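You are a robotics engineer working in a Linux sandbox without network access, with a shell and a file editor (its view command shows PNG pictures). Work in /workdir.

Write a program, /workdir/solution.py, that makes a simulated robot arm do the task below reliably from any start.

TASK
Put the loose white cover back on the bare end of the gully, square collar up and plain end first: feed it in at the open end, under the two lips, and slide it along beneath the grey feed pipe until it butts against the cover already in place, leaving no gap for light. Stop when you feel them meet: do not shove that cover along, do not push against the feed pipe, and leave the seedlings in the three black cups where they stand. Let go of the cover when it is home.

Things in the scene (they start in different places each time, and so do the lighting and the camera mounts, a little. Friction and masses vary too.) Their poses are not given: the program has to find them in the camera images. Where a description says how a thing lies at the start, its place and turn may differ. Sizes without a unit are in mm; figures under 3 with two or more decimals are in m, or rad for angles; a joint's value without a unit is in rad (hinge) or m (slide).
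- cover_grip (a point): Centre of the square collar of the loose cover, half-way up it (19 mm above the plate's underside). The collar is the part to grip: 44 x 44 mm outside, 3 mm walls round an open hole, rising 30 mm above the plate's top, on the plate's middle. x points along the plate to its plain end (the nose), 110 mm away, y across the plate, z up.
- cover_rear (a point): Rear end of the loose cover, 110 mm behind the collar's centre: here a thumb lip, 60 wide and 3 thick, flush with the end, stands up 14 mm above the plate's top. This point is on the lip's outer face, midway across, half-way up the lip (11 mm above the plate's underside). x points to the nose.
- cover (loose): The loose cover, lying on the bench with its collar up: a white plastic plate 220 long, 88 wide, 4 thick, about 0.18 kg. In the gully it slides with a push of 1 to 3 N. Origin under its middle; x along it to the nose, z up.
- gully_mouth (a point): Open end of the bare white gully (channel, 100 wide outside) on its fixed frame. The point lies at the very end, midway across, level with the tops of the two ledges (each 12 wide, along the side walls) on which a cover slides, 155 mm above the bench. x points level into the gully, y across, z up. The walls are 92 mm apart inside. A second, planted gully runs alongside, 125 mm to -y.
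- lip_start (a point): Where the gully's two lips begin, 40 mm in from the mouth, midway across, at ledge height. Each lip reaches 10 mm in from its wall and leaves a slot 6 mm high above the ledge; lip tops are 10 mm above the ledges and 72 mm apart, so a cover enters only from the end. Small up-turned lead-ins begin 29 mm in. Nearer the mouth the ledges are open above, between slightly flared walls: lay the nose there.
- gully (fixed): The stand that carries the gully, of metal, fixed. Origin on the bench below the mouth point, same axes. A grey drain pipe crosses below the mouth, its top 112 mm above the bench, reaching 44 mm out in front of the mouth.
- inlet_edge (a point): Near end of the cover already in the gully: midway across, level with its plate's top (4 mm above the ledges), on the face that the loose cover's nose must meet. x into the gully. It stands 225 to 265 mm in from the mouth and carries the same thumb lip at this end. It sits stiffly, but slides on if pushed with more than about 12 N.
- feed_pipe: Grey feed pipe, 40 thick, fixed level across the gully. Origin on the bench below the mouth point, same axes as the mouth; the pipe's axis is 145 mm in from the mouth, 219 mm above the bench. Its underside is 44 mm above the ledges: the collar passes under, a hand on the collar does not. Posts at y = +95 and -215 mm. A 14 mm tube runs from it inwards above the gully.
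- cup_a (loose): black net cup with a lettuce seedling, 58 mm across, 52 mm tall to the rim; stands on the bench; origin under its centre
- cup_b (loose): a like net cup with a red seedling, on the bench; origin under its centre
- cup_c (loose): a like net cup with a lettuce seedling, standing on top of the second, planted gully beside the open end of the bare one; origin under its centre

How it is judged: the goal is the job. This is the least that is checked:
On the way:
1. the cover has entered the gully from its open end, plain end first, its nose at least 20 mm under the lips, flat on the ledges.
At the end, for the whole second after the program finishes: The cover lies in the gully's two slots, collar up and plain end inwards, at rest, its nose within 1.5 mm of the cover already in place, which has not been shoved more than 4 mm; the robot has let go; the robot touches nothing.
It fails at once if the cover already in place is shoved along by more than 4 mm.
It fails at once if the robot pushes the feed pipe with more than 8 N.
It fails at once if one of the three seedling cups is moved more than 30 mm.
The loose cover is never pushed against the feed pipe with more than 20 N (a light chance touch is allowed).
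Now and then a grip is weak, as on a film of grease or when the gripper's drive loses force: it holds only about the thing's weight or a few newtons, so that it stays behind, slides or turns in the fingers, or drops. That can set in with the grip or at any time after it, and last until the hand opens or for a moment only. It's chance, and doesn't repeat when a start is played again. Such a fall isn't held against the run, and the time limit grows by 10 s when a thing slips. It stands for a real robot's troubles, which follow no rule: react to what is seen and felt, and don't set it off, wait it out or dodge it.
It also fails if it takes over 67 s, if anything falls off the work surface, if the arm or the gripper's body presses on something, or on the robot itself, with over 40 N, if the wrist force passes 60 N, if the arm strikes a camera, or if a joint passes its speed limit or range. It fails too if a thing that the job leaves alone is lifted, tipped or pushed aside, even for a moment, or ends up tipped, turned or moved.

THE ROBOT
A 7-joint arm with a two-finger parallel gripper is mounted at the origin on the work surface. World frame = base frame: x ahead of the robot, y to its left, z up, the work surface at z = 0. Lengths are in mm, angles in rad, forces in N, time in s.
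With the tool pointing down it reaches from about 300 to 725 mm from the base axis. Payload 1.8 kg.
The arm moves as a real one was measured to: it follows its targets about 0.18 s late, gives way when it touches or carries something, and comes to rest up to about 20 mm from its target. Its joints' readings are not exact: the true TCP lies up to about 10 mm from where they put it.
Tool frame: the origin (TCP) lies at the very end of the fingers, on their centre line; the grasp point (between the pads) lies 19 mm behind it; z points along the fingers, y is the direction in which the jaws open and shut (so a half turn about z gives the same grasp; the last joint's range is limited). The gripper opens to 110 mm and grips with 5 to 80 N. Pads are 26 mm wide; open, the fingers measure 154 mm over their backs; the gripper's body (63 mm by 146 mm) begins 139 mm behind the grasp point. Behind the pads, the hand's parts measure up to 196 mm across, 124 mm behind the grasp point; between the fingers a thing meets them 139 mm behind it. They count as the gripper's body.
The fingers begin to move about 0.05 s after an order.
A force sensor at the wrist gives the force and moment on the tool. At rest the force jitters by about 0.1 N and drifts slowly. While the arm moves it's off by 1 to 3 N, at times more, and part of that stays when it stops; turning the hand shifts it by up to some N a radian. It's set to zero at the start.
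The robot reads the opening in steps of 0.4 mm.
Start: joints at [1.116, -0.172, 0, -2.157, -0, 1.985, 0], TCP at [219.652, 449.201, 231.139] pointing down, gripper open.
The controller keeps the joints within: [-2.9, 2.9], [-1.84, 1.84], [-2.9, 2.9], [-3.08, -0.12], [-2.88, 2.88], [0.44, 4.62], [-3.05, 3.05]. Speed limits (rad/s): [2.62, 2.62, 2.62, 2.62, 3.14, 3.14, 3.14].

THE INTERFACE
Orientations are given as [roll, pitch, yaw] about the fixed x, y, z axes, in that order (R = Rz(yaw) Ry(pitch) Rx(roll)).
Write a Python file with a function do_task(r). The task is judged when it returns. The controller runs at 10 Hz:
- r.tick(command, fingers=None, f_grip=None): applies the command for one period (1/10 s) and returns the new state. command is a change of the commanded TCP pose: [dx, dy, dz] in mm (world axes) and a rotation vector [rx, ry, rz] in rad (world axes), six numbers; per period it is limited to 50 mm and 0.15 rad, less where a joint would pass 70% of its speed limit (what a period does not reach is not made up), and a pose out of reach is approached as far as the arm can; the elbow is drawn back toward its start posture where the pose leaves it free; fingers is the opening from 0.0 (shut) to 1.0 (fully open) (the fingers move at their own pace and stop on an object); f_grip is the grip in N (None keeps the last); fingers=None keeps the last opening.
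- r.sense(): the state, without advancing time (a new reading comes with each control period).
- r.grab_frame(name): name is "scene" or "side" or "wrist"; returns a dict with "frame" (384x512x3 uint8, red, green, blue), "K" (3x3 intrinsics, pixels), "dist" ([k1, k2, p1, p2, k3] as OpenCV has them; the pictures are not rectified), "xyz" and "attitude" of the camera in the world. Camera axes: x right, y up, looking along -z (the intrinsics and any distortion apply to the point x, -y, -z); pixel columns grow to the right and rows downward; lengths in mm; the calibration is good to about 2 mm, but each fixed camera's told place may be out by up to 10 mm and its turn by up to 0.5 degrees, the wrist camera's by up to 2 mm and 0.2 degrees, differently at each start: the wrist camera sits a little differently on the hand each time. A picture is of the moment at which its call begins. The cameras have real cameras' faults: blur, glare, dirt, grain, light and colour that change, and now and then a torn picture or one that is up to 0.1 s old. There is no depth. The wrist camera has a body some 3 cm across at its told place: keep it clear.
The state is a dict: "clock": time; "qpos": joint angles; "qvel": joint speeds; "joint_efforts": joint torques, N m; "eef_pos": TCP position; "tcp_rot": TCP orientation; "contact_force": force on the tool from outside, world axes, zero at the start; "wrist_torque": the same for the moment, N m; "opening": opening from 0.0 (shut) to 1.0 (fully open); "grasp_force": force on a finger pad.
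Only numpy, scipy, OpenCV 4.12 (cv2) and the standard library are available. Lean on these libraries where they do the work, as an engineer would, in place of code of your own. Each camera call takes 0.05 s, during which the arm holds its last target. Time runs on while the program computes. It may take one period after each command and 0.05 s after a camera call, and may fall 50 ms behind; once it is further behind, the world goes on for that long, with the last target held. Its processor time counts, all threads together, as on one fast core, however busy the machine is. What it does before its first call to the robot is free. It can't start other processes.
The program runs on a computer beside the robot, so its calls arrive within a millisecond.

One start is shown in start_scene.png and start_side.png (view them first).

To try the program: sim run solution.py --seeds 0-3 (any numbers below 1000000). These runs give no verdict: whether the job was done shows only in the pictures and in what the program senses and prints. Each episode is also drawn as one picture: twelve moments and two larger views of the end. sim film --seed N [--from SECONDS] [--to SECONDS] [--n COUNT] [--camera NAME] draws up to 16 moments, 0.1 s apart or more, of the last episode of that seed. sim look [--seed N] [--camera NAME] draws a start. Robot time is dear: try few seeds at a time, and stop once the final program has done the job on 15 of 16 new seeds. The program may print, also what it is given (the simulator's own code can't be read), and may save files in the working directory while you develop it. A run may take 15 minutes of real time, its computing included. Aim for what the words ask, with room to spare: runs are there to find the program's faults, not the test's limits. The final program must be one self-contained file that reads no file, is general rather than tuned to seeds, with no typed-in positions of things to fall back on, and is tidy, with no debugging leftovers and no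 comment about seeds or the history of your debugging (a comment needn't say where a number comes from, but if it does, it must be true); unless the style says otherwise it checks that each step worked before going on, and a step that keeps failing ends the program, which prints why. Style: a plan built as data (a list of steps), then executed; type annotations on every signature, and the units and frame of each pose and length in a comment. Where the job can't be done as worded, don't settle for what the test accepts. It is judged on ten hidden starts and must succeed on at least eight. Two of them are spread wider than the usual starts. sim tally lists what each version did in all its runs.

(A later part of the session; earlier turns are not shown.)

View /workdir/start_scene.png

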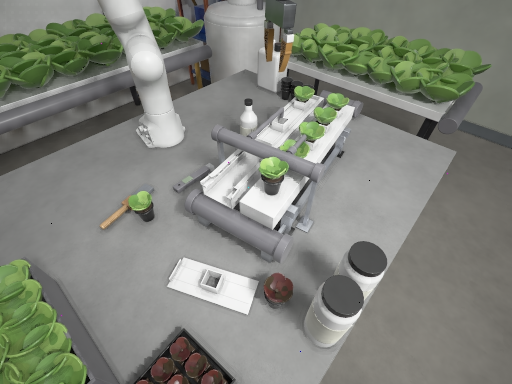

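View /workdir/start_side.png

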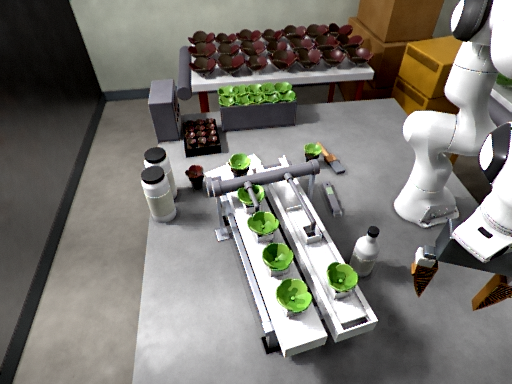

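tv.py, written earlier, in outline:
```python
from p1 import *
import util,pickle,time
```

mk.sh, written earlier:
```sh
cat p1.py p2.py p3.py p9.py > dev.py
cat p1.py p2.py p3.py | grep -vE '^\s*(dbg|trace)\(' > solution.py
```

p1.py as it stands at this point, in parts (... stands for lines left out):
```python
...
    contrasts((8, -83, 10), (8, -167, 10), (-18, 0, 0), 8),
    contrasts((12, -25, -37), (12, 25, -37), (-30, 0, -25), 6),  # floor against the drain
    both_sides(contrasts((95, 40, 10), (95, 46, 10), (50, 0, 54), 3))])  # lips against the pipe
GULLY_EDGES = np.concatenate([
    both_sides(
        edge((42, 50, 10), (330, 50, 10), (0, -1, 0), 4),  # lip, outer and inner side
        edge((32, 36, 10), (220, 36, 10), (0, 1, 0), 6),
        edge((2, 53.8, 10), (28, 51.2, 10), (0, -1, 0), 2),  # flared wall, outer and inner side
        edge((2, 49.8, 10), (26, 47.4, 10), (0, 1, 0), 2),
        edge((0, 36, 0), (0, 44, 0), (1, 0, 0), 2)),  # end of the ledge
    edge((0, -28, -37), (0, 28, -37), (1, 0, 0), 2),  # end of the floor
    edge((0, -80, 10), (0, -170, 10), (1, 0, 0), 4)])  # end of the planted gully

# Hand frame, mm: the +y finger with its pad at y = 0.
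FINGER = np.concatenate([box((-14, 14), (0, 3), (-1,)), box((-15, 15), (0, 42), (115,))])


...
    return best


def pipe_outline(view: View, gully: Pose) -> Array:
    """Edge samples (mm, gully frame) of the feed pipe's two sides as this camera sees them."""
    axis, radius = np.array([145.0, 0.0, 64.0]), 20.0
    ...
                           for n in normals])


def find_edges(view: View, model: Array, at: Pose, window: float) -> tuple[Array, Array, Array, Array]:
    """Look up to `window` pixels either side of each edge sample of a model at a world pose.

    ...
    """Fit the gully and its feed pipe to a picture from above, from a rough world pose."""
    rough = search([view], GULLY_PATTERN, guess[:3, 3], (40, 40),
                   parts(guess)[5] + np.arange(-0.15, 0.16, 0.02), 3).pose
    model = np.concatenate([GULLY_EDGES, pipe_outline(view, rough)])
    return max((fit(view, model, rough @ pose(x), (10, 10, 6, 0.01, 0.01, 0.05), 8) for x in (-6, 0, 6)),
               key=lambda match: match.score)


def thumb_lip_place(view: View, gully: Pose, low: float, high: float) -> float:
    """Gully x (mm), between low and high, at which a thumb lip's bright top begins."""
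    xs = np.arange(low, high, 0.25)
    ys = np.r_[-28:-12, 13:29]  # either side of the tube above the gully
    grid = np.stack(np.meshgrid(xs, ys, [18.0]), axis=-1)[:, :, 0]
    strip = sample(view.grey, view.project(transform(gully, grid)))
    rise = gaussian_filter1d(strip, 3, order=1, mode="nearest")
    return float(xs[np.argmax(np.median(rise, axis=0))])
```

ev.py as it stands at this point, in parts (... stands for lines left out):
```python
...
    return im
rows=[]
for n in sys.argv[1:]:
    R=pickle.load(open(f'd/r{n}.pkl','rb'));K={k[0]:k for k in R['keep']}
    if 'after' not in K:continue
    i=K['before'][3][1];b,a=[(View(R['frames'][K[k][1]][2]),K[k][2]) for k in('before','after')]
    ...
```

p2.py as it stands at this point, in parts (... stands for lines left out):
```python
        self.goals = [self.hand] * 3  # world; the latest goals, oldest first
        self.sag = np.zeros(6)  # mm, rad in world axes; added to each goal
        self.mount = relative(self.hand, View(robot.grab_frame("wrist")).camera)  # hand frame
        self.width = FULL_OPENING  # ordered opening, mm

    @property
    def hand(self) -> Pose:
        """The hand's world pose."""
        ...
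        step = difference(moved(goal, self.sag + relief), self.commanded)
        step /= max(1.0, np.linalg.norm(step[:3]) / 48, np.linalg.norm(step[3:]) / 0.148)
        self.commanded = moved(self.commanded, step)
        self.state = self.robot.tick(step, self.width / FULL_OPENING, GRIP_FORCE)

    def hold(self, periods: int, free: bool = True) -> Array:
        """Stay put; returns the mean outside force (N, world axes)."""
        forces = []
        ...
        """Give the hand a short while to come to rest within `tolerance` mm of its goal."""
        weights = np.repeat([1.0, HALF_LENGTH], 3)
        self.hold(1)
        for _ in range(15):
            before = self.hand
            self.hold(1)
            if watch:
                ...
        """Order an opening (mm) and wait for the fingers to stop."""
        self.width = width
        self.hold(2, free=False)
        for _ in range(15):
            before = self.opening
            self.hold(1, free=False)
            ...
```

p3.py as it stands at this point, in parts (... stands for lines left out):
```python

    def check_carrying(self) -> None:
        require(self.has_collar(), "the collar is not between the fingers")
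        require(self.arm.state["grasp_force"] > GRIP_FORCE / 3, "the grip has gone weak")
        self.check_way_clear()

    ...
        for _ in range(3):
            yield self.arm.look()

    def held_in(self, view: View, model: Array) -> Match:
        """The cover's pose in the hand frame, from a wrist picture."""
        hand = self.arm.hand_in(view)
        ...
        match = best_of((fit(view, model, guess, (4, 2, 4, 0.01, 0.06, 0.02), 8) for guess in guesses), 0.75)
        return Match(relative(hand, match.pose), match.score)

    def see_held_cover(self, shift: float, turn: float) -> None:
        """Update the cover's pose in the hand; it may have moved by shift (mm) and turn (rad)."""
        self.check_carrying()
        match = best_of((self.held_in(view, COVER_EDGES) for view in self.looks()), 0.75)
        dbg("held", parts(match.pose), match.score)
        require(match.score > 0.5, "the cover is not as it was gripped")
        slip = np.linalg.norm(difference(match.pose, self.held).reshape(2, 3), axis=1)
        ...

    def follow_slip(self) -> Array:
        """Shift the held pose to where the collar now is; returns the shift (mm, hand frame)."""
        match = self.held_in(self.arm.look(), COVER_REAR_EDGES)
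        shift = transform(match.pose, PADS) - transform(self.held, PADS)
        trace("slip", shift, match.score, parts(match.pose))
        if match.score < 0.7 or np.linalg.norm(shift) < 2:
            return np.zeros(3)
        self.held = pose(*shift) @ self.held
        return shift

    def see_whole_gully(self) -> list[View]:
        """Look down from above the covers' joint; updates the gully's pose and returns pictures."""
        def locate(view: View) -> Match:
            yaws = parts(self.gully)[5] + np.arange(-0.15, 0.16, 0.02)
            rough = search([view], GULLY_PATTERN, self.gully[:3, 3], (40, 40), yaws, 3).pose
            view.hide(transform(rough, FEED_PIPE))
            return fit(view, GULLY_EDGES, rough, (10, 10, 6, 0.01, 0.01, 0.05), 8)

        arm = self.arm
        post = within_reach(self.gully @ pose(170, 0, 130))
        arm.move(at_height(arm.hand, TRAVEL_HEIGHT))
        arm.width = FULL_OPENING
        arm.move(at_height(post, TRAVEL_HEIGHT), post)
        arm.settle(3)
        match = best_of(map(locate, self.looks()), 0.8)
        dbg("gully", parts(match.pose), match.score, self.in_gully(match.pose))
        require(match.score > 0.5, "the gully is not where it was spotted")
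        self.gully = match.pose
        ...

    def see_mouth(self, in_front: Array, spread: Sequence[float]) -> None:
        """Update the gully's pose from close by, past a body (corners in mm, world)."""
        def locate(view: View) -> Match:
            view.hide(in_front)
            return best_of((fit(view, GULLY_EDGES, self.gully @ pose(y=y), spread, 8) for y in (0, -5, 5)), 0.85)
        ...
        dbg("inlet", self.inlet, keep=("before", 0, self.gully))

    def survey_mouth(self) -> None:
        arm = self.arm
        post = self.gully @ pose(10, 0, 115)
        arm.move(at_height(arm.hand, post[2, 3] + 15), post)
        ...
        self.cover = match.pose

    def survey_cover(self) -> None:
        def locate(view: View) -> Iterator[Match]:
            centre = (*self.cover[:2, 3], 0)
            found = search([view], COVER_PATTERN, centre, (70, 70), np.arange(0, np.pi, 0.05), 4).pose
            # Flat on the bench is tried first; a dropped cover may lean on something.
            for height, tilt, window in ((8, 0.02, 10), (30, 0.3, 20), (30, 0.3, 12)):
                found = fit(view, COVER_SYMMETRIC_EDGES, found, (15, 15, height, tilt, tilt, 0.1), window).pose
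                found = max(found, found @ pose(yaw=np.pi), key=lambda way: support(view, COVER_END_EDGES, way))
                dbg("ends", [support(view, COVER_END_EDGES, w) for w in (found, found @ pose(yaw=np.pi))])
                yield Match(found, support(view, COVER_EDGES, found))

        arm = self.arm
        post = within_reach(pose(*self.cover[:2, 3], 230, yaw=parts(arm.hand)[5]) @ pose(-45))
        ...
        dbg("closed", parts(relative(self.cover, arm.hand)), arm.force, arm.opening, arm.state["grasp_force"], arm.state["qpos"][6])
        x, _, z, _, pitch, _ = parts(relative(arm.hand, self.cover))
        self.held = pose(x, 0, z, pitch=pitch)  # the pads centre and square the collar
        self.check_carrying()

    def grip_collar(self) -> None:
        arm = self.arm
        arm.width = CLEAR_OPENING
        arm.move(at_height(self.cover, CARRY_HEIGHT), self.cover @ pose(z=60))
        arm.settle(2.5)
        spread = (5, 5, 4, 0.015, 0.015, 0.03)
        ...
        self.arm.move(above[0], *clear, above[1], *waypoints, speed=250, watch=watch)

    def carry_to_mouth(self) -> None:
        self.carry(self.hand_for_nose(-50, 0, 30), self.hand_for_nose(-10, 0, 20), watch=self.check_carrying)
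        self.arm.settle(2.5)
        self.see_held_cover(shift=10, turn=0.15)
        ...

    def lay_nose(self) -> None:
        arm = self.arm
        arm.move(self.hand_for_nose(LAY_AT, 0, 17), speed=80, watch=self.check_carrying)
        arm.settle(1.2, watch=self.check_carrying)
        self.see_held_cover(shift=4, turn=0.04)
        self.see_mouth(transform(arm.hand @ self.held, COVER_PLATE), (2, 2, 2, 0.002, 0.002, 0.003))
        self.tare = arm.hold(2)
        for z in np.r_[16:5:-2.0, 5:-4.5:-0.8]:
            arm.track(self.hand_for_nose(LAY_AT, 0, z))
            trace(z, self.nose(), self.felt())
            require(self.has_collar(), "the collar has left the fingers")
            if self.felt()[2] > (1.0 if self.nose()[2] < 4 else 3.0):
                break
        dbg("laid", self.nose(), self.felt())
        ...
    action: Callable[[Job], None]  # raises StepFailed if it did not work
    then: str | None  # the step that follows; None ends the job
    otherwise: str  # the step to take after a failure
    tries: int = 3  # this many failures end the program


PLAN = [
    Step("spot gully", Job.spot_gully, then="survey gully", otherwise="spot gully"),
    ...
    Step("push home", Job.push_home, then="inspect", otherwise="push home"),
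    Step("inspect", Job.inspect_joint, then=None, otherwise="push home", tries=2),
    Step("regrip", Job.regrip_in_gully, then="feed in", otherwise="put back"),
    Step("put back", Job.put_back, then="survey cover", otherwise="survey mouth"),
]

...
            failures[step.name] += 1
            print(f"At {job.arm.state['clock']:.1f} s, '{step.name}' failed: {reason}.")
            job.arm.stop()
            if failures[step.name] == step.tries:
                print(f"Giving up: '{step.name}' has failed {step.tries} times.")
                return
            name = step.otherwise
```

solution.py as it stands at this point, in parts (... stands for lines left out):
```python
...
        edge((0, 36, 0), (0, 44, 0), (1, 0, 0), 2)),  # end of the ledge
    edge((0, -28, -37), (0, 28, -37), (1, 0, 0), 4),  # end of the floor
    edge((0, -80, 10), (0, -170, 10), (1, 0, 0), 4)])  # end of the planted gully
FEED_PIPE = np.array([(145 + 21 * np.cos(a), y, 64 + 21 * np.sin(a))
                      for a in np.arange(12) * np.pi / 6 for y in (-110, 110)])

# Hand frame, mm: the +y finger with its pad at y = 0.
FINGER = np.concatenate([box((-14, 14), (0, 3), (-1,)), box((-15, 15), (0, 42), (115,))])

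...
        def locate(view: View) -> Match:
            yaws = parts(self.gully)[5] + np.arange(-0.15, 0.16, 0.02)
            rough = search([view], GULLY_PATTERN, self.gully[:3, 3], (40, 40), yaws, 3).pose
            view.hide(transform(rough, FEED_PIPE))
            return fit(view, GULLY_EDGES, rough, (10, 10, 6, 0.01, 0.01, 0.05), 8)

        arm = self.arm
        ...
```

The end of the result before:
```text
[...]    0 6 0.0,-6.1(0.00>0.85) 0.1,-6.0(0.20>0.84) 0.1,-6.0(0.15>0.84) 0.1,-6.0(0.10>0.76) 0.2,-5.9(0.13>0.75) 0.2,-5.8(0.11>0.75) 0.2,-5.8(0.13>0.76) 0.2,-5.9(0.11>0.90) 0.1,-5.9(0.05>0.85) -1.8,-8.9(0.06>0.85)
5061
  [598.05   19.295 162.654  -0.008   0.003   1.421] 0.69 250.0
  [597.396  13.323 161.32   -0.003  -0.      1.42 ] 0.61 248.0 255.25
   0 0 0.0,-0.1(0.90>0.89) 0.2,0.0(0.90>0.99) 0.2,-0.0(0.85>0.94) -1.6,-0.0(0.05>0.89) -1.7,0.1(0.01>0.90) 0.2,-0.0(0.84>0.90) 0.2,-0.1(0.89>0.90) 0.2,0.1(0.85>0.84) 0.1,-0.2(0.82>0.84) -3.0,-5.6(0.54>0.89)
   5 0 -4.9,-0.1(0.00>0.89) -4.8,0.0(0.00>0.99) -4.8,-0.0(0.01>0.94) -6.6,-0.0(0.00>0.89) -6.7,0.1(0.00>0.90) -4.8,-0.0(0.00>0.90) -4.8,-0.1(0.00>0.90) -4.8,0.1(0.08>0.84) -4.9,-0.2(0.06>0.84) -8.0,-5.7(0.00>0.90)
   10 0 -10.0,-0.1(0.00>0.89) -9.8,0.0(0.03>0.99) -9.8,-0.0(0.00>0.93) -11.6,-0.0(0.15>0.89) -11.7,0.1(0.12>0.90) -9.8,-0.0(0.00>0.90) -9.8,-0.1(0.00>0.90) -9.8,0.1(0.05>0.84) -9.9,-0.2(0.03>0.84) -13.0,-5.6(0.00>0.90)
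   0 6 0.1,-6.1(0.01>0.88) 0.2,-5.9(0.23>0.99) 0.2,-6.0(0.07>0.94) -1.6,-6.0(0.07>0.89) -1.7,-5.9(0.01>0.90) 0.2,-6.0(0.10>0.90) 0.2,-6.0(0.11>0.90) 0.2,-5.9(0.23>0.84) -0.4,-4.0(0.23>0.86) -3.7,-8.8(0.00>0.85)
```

```bash
cd /workdir; python3 - <<'E'
s=open('p1.py').read()
a=s.index("def pipe_outline");b=s.index("def find_edges(")
s=s[:a]+s[b:]
s=s.replace("    model = np.concatenate([GULLY_EDGES, pipe_outline(view, rough)])\n","    view.hide(transform(rough, FEED_PIPE))\n").replace("fit(view, model, rough @","fit(view, GULLY_EDGES, rough @")
s=s.replace("\n# Hand frame, mm: the +y","""FEED_PIPE = np.array([(145 + 21 * np.cos(a), y, 64 + 21 * np.sin(a))
                      for a in np.arange(12) * np.pi / 6 for y in (-110, 110)])

# Hand frame, mm: the +y""")
open('p1.py','w').write(s)
E
cat > t3.py <<'E'
from tv import *
import sys
ims=[]
for n in sys.argv[1:]:
    R=pickle.load(open(f'd/r{n}.pkl','rb'));print(n)
    for k in R['keep'][:2]:
        nm,t,f=R['frames'][k[1]];s=[s for s in R['states'] if s['clock']==t][0];hand=pose(*s['eef_pos'],*s['tcp_rot'])@pose(roll=np.pi);v=View(f)
        for side in(1,-1):v.hide(transform(hand,(FINGER+[0,55,0])*[1,side,1]))
        m=fit_gully(v,pose(*k[2][:2,3],155 if k[0]=='before' else 159,yaw=parts(k[2])[5]))
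        if k[0]=='before':i=thumb_lip_place(v,m.pose,221,269);print(' ',parts(m.pose),round(m.score,2),i)
        else:print(' ',parts(m.pose),round(m.score,2),thumb_lip_place(v,m.pose,i-2,i+3),thumb_lip_place(v,m.pose,i-227,i-214)+220)
        ims.append(draw(v,[(GULLY_EDGES,m.pose)],5)[245*5:345*5,185*5:365*5])
cv2.imwrite('m.png',util.grid(ims,2))
E
python3 t3.py 107 7206 9967 5061
```

View /workdir/m.png

```text
107
  [547.653  50.975 160.822  -0.005   0.002   1.723] 0.94 238.75
  [548.006  47.172 162.904  -0.      0.009   1.723] 0.81 241.25 243.25
7206
  [603.371  32.953 161.041  -0.011  -0.005   1.416] 0.99 265.25
  [603.897  33.658 160.782  -0.009  -0.004   1.415] 0.94 265.25 261.75
9967
  [588.646  24.719 159.382  -0.014  -0.001   1.419] 0.97 250.25
  [588.222  20.473 160.885  -0.004   0.007   1.418] 0.84 252.75 255.5
5061
  [597.993  18.83  162.196  -0.005  -0.      1.421] 0.85 250.5
  [597.604  14.298 162.453  -0.002   0.005   1.42 ] 0.81 248.5 255.75
```

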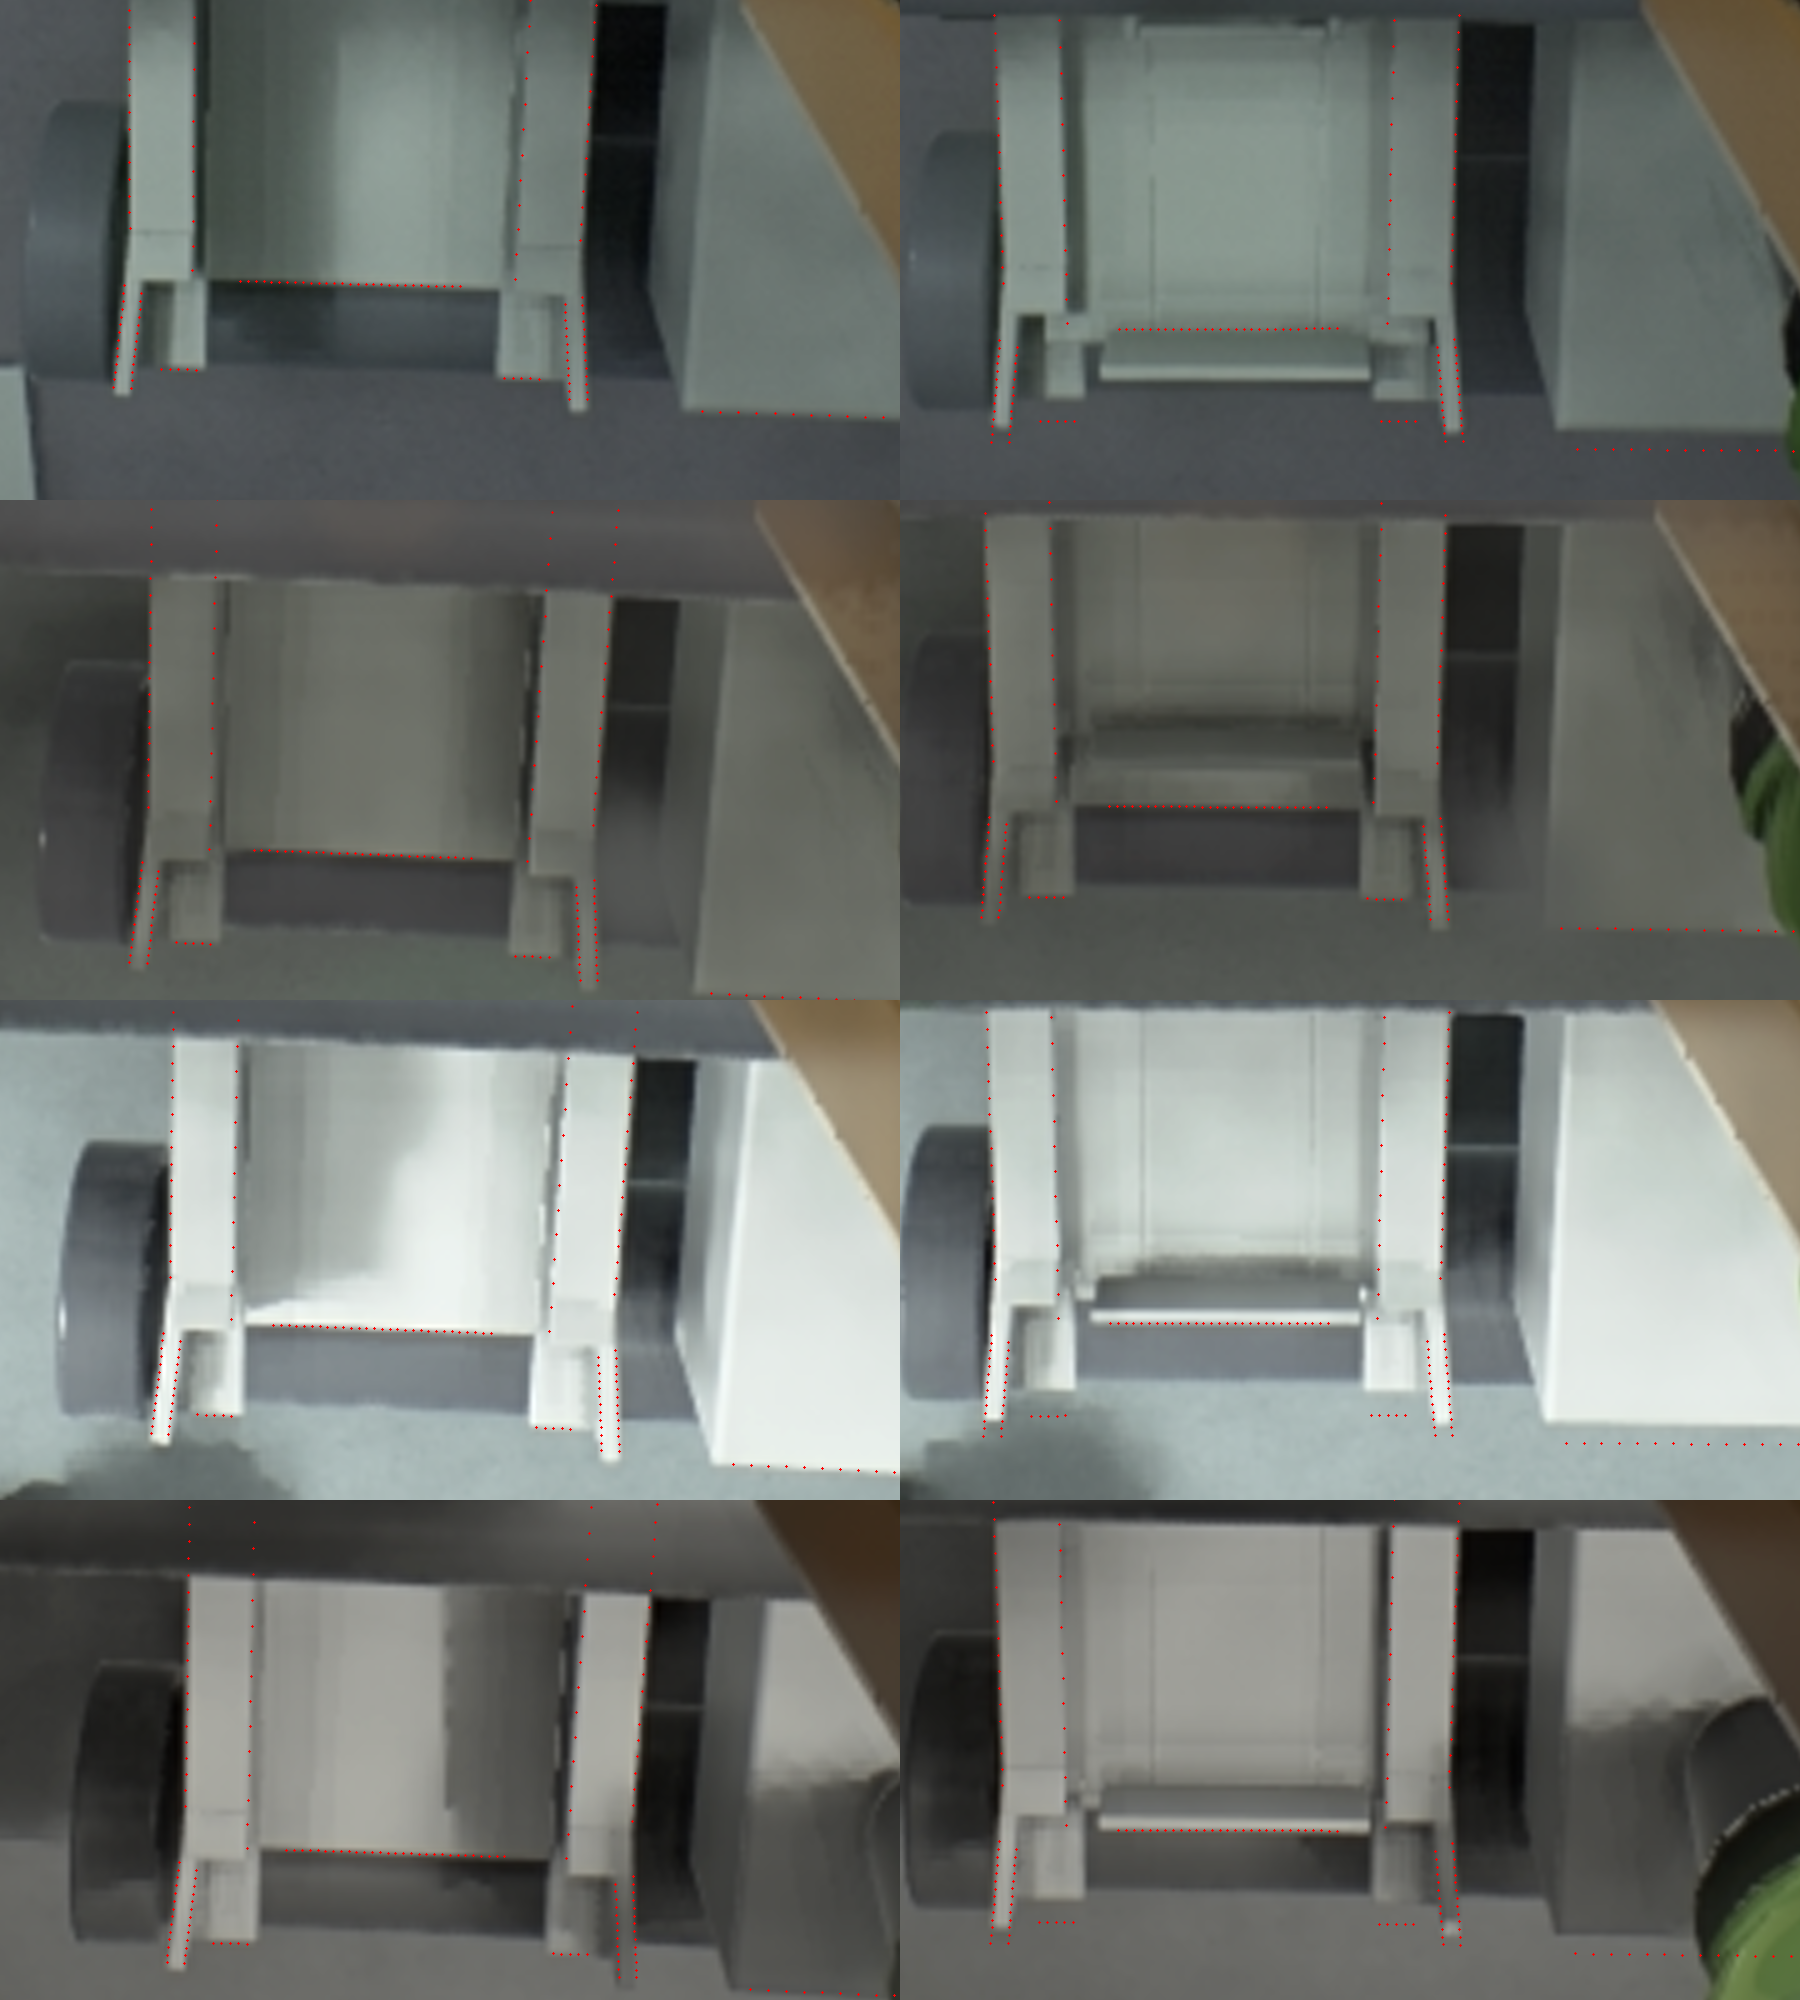

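```bash
cd /workdir; cat > ed.py <<'E'
def sub(fn,*prs):
    s=open(fn).read()
    for a,b in prs:
        if isinstance(a,tuple):
            i=s.index(a[0]);j=s.index(a[1],i);s=s[:i]+b+s[j:]
        else:
            assert s.count(a)==1,a
            s=s.replace(a,b)
    open(fn,'w').write(s)
E
python3 - <<'E'
from ed import sub
sub('p1.py',
("GULLY_EDGES = np.concatenate([","GULLY_TOP_EDGES = np.concatenate(["),
("    edge((0, -28, -37), (0, 28, -37), (1, 0, 0), 2),  # end of the floor\n",""),
("FEED_PIPE =","GULLY_EDGES = np.concatenate([\n    GULLY_TOP_EDGES,\n    edge((0, -28, -37), (0, 28, -37), (1, 0, 0), 4)])  # end of the floor\nFEED_PIPE ="),
("(0, 44, 0), (1, 0, 0), 2)","(0, 44, 0), (1, 0, 0), 1)"),
("fit(view, GULLY_EDGES, rough @ pose(x), (10, 10, 6, 0.01, 0.01, 0.05), 8) for x in (-6, 0, 6)),\n               key","fit(view, GULLY_TOP_EDGES, rough @ pose(x), (10, 10, 6, 0.01, 0.01, 0.05), 8)\n                for x in (-6, 0, 6)), key"),
("""    return float(xs[np.argmax(np.median(rise, axis=0))])
""","""    floor = 0.1 * np.abs(slope).max()
    ridge = (slope[:-12].clip(0) + floor) * ((-slope[12:]).clip(0) + floor)  # up, then down 3 mm on
    return float(xs[np.argmax(ridge)])
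"""),
("""rise = gaussian_filter1d(strip, 3, order=1, mode="nearest")""","""slope = np.median(gaussian_filter1d(strip, 2, order=1, mode="nearest"), axis=0)"""),
("np.arange(low, high, 0.25)","np.arange(low, high + 3, 0.25)"))
sub('p2.py',
("        self.width = FULL_OPENING  # ordered opening, mm\n","        self.width = FULL_OPENING  # ordered opening, mm\n        self.squeezes = [0.0] * 3  # the latest readings of the pads' force, N\n"),
("GRIP_FORCE)\n","GRIP_FORCE)\n        self.squeezes = self.squeezes[1:] + [self.state[\"grasp_force\"]]\n"),
("        for _ in range(15):\n            before = self.hand","        for _ in range(12):\n            before = self.hand"))
sub('p3.py',
(("def thumb_lip_place","class Job"),""),
('self.arm.state["grasp_force"] > GRIP_FORCE / 3','max(self.arm.squeezes) > GRIP_FORCE / 3'),
(("    def held_in(","    def see_held_cover"),""),
('''        self.check_carrying()
        match = best_of((self.held_in(view, COVER_EDGES) for view in self.looks()), 0.75)
''','''        def locate(view: View) -> Iterator[Match]:
            hand = self.arm.hand_in(view)
            for z, pitch in itertools.product((0, -10), (0, 0.12, -0.12)):
                guess = hand @ self.held @ pose(z=z, pitch=pitch)
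                found = fit(view, COVER_EDGES, guess, (4, 2, 4, 0.01, 0.06, 0.02), 8)
                yield Match(relative(hand, found.pose), found.score)

        self.check_carrying()
        match = best_of((match for view in self.looks() for match in locate(view)), 0.75)
'''),
(("        match = self.held_in(self.arm.look()","        self.held = pose(*shift)"),'''        view = self.arm.look()
        hand = self.arm.hand_in(view)
        expected = hand @ self.held
        if support(view, COVER_CROSS_EDGES, expected) > 0.35:
            return np.zeros(3)
        fits = (fit(view, COVER_EDGES, expected @ pose(x), (5, 0.5, 4, 0.002, 0.02, 0.005), 8).pose
                for x in (0, -8, -16))
        match = best_of((Match(found, support(view, COVER_CROSS_EDGES, found)) for found in fits), 0.8)
        shift = transform(relative(hand, match.pose), PADS) - transform(self.held, PADS)
        dbg("slip", shift, match.score)
        if match.score < 0.55 or np.linalg.norm(shift) < 1.5:
            return np.zeros(3)
'''),
(("        def locate(view: View) -> Match:\n            yaws","        arm = self.arm\n        post = within"),""),
("""        match = best_of(map(locate, self.looks()), 0.8)
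        dbg("gully\"""","""        match = best_of((fit_gully(view, self.gully) for view in self.looks()), 0.8)
        dbg("gully\""""),
("self.hand_for_nose(-50, 0, 30), self.hand_for_nose(-10, 0, 20)","self.hand_for_nose(-50, 0, 30), self.hand_for_nose(-12, 0, 9)"),
("self.hand_for_nose(LAY_AT, 0, 17), speed=80","self.hand_for_nose(LAY_AT, 0, 7), speed=60"),
("        arm.move(self.hand_for_nose(LAY_AT, 0, 7), speed=60, watch=self.check_carrying)\n        arm.settle(1.2,","        arm.move(self.hand_for_nose(-8, 0, 8), self.hand_for_nose(LAY_AT, 0, 7),\n                 speed=50, watch=self.check_carrying)\n        arm.settle(1.5,"),
("np.r_[16:5:-2.0, 5:-4.5:-0.8]","np.arange(6, -4.5, -0.9)"),
("if self.felt()[2] > (1.0 if self.nose()[2] < 4 else 3.0)","if self.felt()[2] > (1.0 if self.nose()[2] < 3 else 2.5)"),
("arm.move(at_height(self.cover, CARRY_HEIGHT), self.cover","arm.move(at_height(self.cover, min(arm.hand[2, 3] + 40, CARRY_HEIGHT)), self.cover"),
('Job.put_back, then="survey cover"','Job.put_back, then="grip collar"'),
("    tries: int = 3  # this many failures end the program\n","    tries: int = 3  # this many failures end the program\n    deadline: float = np.inf  # so does one after this time, s\n"),
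("tries=2)","tries=2, deadline=54)"),
("""            if failures[step.name] == step.tries:
                print(f"Giving up: '{step.name}' has failed {step.tries} times.")""","""            if failures[step.name] == step.tries or job.arm.state["clock"] > step.deadline:
                print(f"Giving up: no tries or no time left for '{step.name}'.")"""),
)
E
python3 t3.py 107 343 7206 9967 5061; sh mk.sh; sim run dev.py --seeds 9,16,19,20,22,11
```

```text
107
  [547.651  51.086 160.64   -0.008   0.001   1.723] 0.93 238.5
  [547.32   51.499 160.757  -0.007   0.001   1.722] 0.92 237.75 237.75
343
  [598.972  32.352 162.131  -0.012  -0.      1.448] 0.96 256.5
  [599.184  33.128 161.981  -0.011  -0.      1.447] 0.95 256.5 256.0
7206
  [603.409  33.108 160.896  -0.013  -0.005   1.416] 0.98 265.25
  [603.945  33.796 160.846  -0.011  -0.004   1.415] 0.93 265.25 262.0
9967
  [588.658  24.796 159.384  -0.014  -0.001   1.419] 0.97 250.5
  [588.963  25.223 158.679  -0.015  -0.002   1.418] 0.97 250.25 250.25
5061
  [598.051  19.033 161.821  -0.007  -0.001   1.421] 0.83 250.0
  [598.312  19.016 160.392  -0.004  -0.003   1.42 ] 0.84 250.75 250.25
seed 9: ran (39.45 s, 0.45 s of it while the program computed)
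  peaks (forces smoothed over 0.04 s; joint_speed as a share of its limit): {'wrist_N': 6.35, 'joint_speed': 0.44}
  printed:
        0.00 SPOT GULLY
        [648.    0.  155.    0.    0.    1.7] 0.66
        0.00 SURVEY GULLY
        gully [655.028 -12.624 161.653  -0.011   0.002   1.661] 0.95 [-13.425  -5.343   6.653  -0.011   0.002  -0.039]
        inlet 254.50
        4.07 SURVEY MOUTH
        mouth 0.97 [-1.242 -3.791 -1.238  0.002  0.008  0.   ]
        6.23 SPOT COVER
        [ 535.   -220.      0.      0.      0.      0.35] 0.94
        6.23 SURVEY COVER
        ends [1.0, 0.0]
        [ 553.349 -235.204    5.675   -0.015   -0.005    0.3  ] 1.00
        8.53 GRIP COLLAR
        [ 553.495 -232.844    5.503   -0.021   -0.011    0.305] 0.93
        closed [-0.561  1.43   8.576  0.004  0.    -0.002] [-0.763 -0.253  0.485] 41.70 39.99 -0.71
        12.98 LIFT
        held [ 0.457 -0.543 -8.66  -0.001 -0.002  0.001] 0.97
        13.78 CARRY
        held [ 0.765 -0.606 -8.747 -0.002 -0.     0.001] 0.99
        mouth 0.75 [ 0.995 -2.245 -1.778 -0.     0.     0.004]
        17.03 LAY NOSE
        held [ 0.709 -0.623 -8.904 -0.002 -0.001  0.002] 0.99
        mouth 0.94 [ 0.37   0.581  0.419 -0.    -0.    -0.   ]
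        laid [13.562 -0.274  0.371 -0.002  0.019 -0.001] [-0.052  0.265  1.304]
        20.23 FEED IN
        fed [148.619   0.845   2.308  -0.001   0.003  -0.001] [ 0.235 -0.115  0.369]
        24.63 LET GO
        in gully 38.62 [37.57  -1.989  1.594 -0.001 -0.007  0.001] 0.87
        27.73 PUSH HOME
        met 0.02 [-6.483  0.541  0.764]
        35.58 INSPECT
        gully [655.519 -12.221 161.121  -0.01    0.001   1.661] 0.96 [ 0.247  4.934  2.067 -0.001 -0.009 -0.004]
        gap 0.25
    The covers have met; the gap worked out from the rear end is 0.2 mm.
    REC 272
seed 16: ran (27.56 s, 0.41 s of it while the program computed)
  peaks (forces smoothed over 0.04 s; joint_speed as a share of its limit): {'wrist_N': 2.84, 'joint_speed': 0.4}
  printed:
        0.00 SPOT GULLY
        [ 599.   -105.    155.      0.      0.      1.55] 0.65
        0.00 SURVEY GULLY
        gully [588.679 -99.841 161.8    -0.003   0.003   1.511] 0.85 [ 4.943 10.426  6.8   -0.003  0.003 -0.039]
        inlet 251.25
        4.31 SURVEY MOUTH
        mouth 0.95 [-0.765 -3.401 -0.442  0.     0.008 -0.   ]
        6.46 SPOT COVER
        [ 475.   -195.      0.      0.      0.      2.73] 0.94
        6.46 SURVEY COVER
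        ends [1.0, 0.0]
        [ 474.901 -210.626    5.674    0.011    0.017    2.646] 1.00
        8.46 GRIP COLLAR
        [ 474.884 -206.075    5.745    0.006    0.018    2.649] 0.99
        closed [ 1.093 -0.567  8.025  0.    -0.004 -0.08 ] [ 0.321  0.328 -1.595] 42.75 38.82 -2.98
        12.81 LIFT
        held [-0.252  0.545 -8.201  0.002  0.001  0.072] 0.99
    At 13.6 s, 'lift' failed: the cover has slipped in the fingers.
        13.76 PUT BACK
        15.56 GRIP COLLAR
        [ 474.017 -206.297    5.815    0.005    0.019    2.645] 0.97
        closed [ 0.656  0.166  8.389  0.003 -0.002 -0.072] [ 0.259  0.677 -2.17 ] 42.40 39.01 -2.97
        19.06 LIFT
        held [ 0.026  0.501 -8.645  0.001 -0.     0.064] 1.00
    At 19.9 s, 'lift' failed: the cover has slipped in the fingers.
        20.01 PUT BACK
        21.81 GRIP COLLAR
        [ 472.773 -207.061    5.794    0.005    0.019    2.636] 1.00
        closed [ 0.708 -0.208  8.375  0.001 -0.003 -0.069] [ 0.465  0.364 -2.268] 42.40 39.05 -2.97
        25.31 LIFT
        held [-0.054  0.519 -8.568  0.001  0.     0.062] 1.00
    At 26.1 s, 'lift' failed: the cover has slipped in the fingers.
    Giving up: no tries or no time left for 'lift'.
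    REC 749
seed 19: ran (21.2 s, 1.75 s of it while the program computed)
  peaks (forces smoothed over 0.04 s; joint_speed as a share of its limit): {'wrist_N': 2.18, 'joint_speed': 0.41}
  printed:
        0.00 SPOT GULLY
        [634.    287.    155.      0.      0.     -1.883] 0.53
        0.00 SURVEY GULLY
        gully [641.165 329.078 152.229   0.001   0.001  -1.842] 0.18 [-42.243  -6.113  -2.771   0.001   0.001   0.042]
    At 4.5 s, 'survey gully' failed: the gully is not where it was spotted.
        4.99 SPOT GULLY
        [634.    287.    155.      0.      0.     -1.883] 0.56
        4.99 SURVEY GULLY
        gully [639.139 337.799 160.186   0.     -0.005  -1.733] 0.52 [-49.92  -10.722   5.186   0.     -0.005   0.151]
        inlet 265.75
        6.78 SURVEY MOUTH
        mouth 0.34 [-0.856 -6.7    0.365  0.    -0.001 -0.002]
    At 9.8 s, 'survey mouth' failed: the gully's mouth is not in sight.
        10.01 SURVEY GULLY
        gully [639.83  346.477 160.911  -0.001   0.001  -1.735] 0.52 [-8.672 -0.715  0.772 -0.001  0.006 -0.003]
        inlet 253.00
        12.31 SURVEY MOUTH
        mouth 0.36 [-6.417 -6.113  0.439  0.     0.001 -0.   ]
    At 14.6 s, 'survey mouth' failed: the gully's mouth is not in sight.
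        14.88 SURVEY GULLY
        gully [639.583 347.452 160.393  -0.001  -0.002  -1.735] 0.53 [-0.921 -0.402 -0.519 -0.    -0.002  0.001]
        inlet 255.00
        17.28 SURVEY MOUTH
        mouth 0.35 [-5.439 -5.717  0.625 -0.     0.    -0.001]
    At 19.6 s, 'survey mouth' failed: the gully's mouth is not in sight.
    Giving up: no tries or no time left for 'survey mouth'.
    REC 2313
seed 20: ran (44.12 s, 0.62 s of it while the program computed)
  peaks (forces smoothed over 0.04 s; joint_speed as a share of its limit): {'wrist_N': 6.89, 'joint_speed': 0.43}
  printed:
        0.00 SPOT GULLY
        [ 571.  -161.   155.     0.     0.     1.6] 0.62
        0.00 SURVEY GULLY
        gully [ 572.892 -158.213  161.832   -0.008    0.004    1.573] 0.93 [ 2.73  -1.973  6.832 -0.008  0.004 -0.027]
        inlet 242.75
        4.07 SURVEY MOUTH
        mouth 0.94 [-0.835 -2.745 -1.407  0.003  0.008  0.001]
        6.22 SPOT COVER
        [ 370.   -355.      0.      0.      0.      2.66] 1.00
        6.22 SURVEY COVER
        ends [1.0, 0.0]
        [ 375.237 -369.078    5.772    0.017    0.012    2.636] 1.00
        8.03 GRIP COLLAR
        [ 376.035 -365.208    5.621    0.015    0.017    2.641] 0.99
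        closed [ 1.192  0.428  8.678 -0.001 -0.003 -0.   ] [-0.377 -0.513 -0.345] 41.70 40.00 2.89
        15.47 LIFT
        held [-0.824  0.093 -8.968 -0.001 -0.001  0.003] 0.99
        16.27 CARRY
        held [-0.954  0.226 -8.92  -0.     0.     0.003] 0.92
        mouth 1.00 [ 1.254 -2.393 -1.962 -0.     0.001  0.004]
        22.52 LAY NOSE
        held [-1.027  0.244 -9.045 -0.    -0.001  0.003] 0.92
        mouth 0.96 [-1.22   0.518  1.038 -0.    -0.    -0.   ]
        laid [13.87  -0.004 -0.044 -0.003  0.019 -0.002] [0.031 0.384 1.584]
        25.23 FEED IN
        fed [149.271   0.392   2.399  -0.      0.003  -0.001] [-0.074  0.702  0.474]
        29.62 LET GO
        in gully 39.27 [37.361 -1.799  0.997 -0.001 -0.006 -0.001] 0.85
        32.23 PUSH HOME
        met -1.86 [-6.593 -0.121 -0.52 ]
        39.98 INSPECT
        gully [ 573.026 -157.815  161.953   -0.009    0.005    1.573] 0.93 [ 1.204  4.489  2.456 -0.004 -0.008 -0.004]
        gap 0.75
    The covers have met; the gap worked out from the rear end is 0.8 mm.
    REC 6380
seed 22: ran (41.43 s, 0.57 s of it while the program computed)
  peaks (forces smoothed over 0.04 s; joint_speed as a share of its limit): {'wrist_N': 20.44, 'joint_speed': 0.47}
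  printed:
        0.00 SPOT GULLY
        [536.    56.   155.     0.     0.     1.75] 0.82
        0.00 SURVEY GULLY
        gully [541.605  61.611 159.645  -0.008  -0.002   1.722] 0.94 [ 4.522 -6.516  4.645 -0.008 -0.002 -0.028]
        inlet 254.00
        3.47 SURVEY MOUTH
        mouth 0.92 [-1.746 -3.099 -0.738  0.002  0.008  0.001]
        5.72 SPOT COVER
        [ 420.   -130.      0.      0.      0.      2.45] 1.00
        5.72 SURVEY COVER
        ends [1.0, 0.0]
        [ 443.492 -148.54     4.807    0.004    0.016    2.471] 0.99
        7.33 GRIP COLLAR
        [ 442.288 -144.181    3.907    0.004    0.016    2.476] 0.99
        closed [ 1.065  0.106  7.932  0.001 -0.003 -0.001] [ 0.052 -0.025 -0.373] 41.70 40.00 -2.78
        11.47 LIFT
        held [-0.189 -0.244 -8.239 -0.    -0.001  0.002] 1.00
        12.28 CARRY
        held [-0.081 -0.212 -8.374 -0.002  0.002  0.002] 0.91
        mouth 0.84 [ 0.561 -1.462 -1.594 -0.     0.     0.002]
        14.43 LAY NOSE
        held [-0.247 -0.24  -8.444 -0.005  0.001  0.003] 0.91
        mouth 0.94 [ 0.438  0.45   0.263 -0.    -0.     0.   ]
        laid [13.738  0.223  0.441 -0.003  0.019  0.001] [-0.464  0.399  1.445]
        17.12 FEED IN
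        slip [-2.088 -0.018 -4.853] 0.85
    At 21.3 s, 'feed in' failed: the cover slips in the fingers.
        21.43 REGRIP
        in gully 29.53 [31.291  0.262  1.477 -0.003  0.005 -0.004] 0.89
        closed [ 0.221  0.355  9.496 -0.001 -0.001  0.002] [-2.426 -0.384  3.515] 41.70 39.97 -1.54
        held [ -4.137   0.683 -31.506  -0.002   0.237   0.003] 0.51
    At 25.8 s, 'regrip' failed: the cover has slipped in the fingers.
        26.02 PUT BACK
        27.93 GRIP COLLAR
        [542.919  92.918 161.476  -0.005  -0.001   1.694] 0.42
    At 29.3 s, 'grip collar' failed: the cover is not below the hand.
        29.57 SURVEY COVER
        ends [0.325, 0.25]
        ends [0.175, 0.15]
        ends [0.2, 0.175]
        ends [0.4, 0.15]
        ends [0.2, 0.075]
        ends [0.2, 0.1]
        ends [0.125, 0.125]
        ends [0.275, 0.225]
        ends [0.25, 0.225]
        [550.969  81.104   4.62    0.017   0.007   1.756] 0.38
    At 30.6 s, 'survey cover' failed: no cover lies collar up where it was spotted.
        30.82 SURVEY MOUTH
        mouth 0.74 [-0.764  1.067  1.215 -0.002 -0.002 -0.003]
        31.93 SPOT COVER
        [195.   550.     0.     0.     0.     3.01] 0.87
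        31.93 SURVEY COVER
        ends [0.2, 0.0]
        ends [0.0, 0.0]
        ends [0.125, 0.0]
        ends [0.05, 0.0]
        ends [0.025, 0.0]
        ends [0.0, 0.0]
        ends [0.0, 0.0]
        ends [0.05, 0.0]
        ends [0.0, 0.0]
        [254.116 586.94   70.243   0.046   0.302   0.447] 0.17
    At 34.7 s, 'survey cover' failed: no cover lies collar up where it was spotted.
        34.98 SURVEY MOUTH
        mouth 0.76 [ 0.038 -0.159 -0.242  0.    -0.002  0.   ]
        38.17 SPOT COVER
        [620.   390.     0.     0.     0.     1.82] 0.89
        38.17 SURVEY COVER
        ends [0.275, 0.225]
        ends [0.225, 0.2]
        ends [0.4, 0.175]
        ends [0.15, 0.05]
        ends [0.275, 0.15]
        ends [0.35, 0.175]
        ends [0.075, 0.05]
        ends [0.425, 0.225]
        ends [0.35, 0.3]
        [595.846 398.585  29.242  -0.415   0.296   1.739] 0.48
    At 39.9 s, 'survey cover' failed: no cover lies collar up where it was spotted.
    Giving up: no tries or no time left for 'survey cover'.
    REC 5382
seed 11: ran (46.48 s, 0.68 s of it while the program computed)
  peaks (forces smoothed over 0.04 s; joint_speed as a share of its limit): {'wrist_N': 6.51, 'joint_speed': 0.45}
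  printed:
        0.00 SPOT GULLY
        [501.   -42.   155.     0.     0.     1.45] 0.66
        0.00 SURVEY GULLY
        gully [506.834  -9.123 159.614  -0.013  -0.      1.399] 0.96 [33.34  -1.829  4.614 -0.013 -0.    -0.051]
        inlet 231.00
        3.77 SURVEY MOUTH
        mouth 0.99 [-1.633 -3.124 -0.944 -0.     0.002 -0.   ]
        5.85 SPOT COVER
        [ 420.   -435.      0.      0.      0.      2.24] 0.90
        5.85 SURVEY COVER
        ends [1.0, 0.0]
        [ 431.026 -438.761    4.22    -0.006   -0.016   -0.945] 1.00
        8.75 GRIP COLLAR
        [ 429.693 -433.375    4.219   -0.006   -0.018   -0.941] 0.99
        closed [-0.885  0.848  7.877  0.002  0.003  0.001] [ 0.018  0.579 -0.426] 41.70 40.00 0.13
        14.60 LIFT
    At 14.9 s, 'lift' failed: the grip has gone weak.
        15.00 PUT BACK
        16.80 GRIP COLLAR
        [ 429.006 -433.996    4.249   -0.005   -0.02    -0.941] 0.97
        closed [-0.589  0.115  8.389 -0.001  0.001 -0.002] [ 0.084  0.328 -0.982] 41.35 40.00 0.16
        20.20 LIFT
        held [ 0.061 -0.779 -8.467 -0.    -0.004  0.002] 1.00
        21.00 CARRY
        held [ 0.262 -0.43  -8.333 -0.001 -0.002  0.002] 0.92
        mouth 0.95 [-0.088 -1.144 -1.139 -0.     0.001  0.006]
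        24.75 LAY NOSE
        held [ 0.217 -0.409 -8.416 -0.002 -0.001  0.002] 0.97
        mouth 0.98 [-1.56   0.443  0.836  0.    -0.    -0.   ]
        laid [13.389  0.148 -1.352 -0.002  0.018  0.001] [-0.105 -0.013  1.06 ]
        27.55 FEED IN
        fed [147.41    1.177  -0.401  -0.008   0.013   0.002] [-0.971  0.621  1.291]
        32.05 LET GO
        in gully 37.42 [34.918 -2.61   0.235 -0.008  0.004  0.003] 0.78
        34.95 PUSH HOME
        met -5.81 [-6.38   0.128  0.488]
        42.30 INSPECT
        gully [506.074  -8.982 158.898  -0.013  -0.002   1.399] 0.90 [ 3.318  4.598  0.549  0.001 -0.004 -0.005]
        gap -0.75
    The covers have met; the gap worked out from the rear end is -0.8 mm.
    REC 9182
seed 9 drawn, picture: /workdir/pics/film_14_9.png
seed 11 drawn, picture: /workdir/pics/film_14_11.png
seed 16 drawn, picture: /workdir/pics/film_14_16.png
seed 19 drawn, picture: /workdir/pics/film_14_19.png
seed 20 drawn, picture: /workdir/pics/film_14_20.png
seed 22 drawn, picture: /workdir/pics/film_14_22.png
6 run
```

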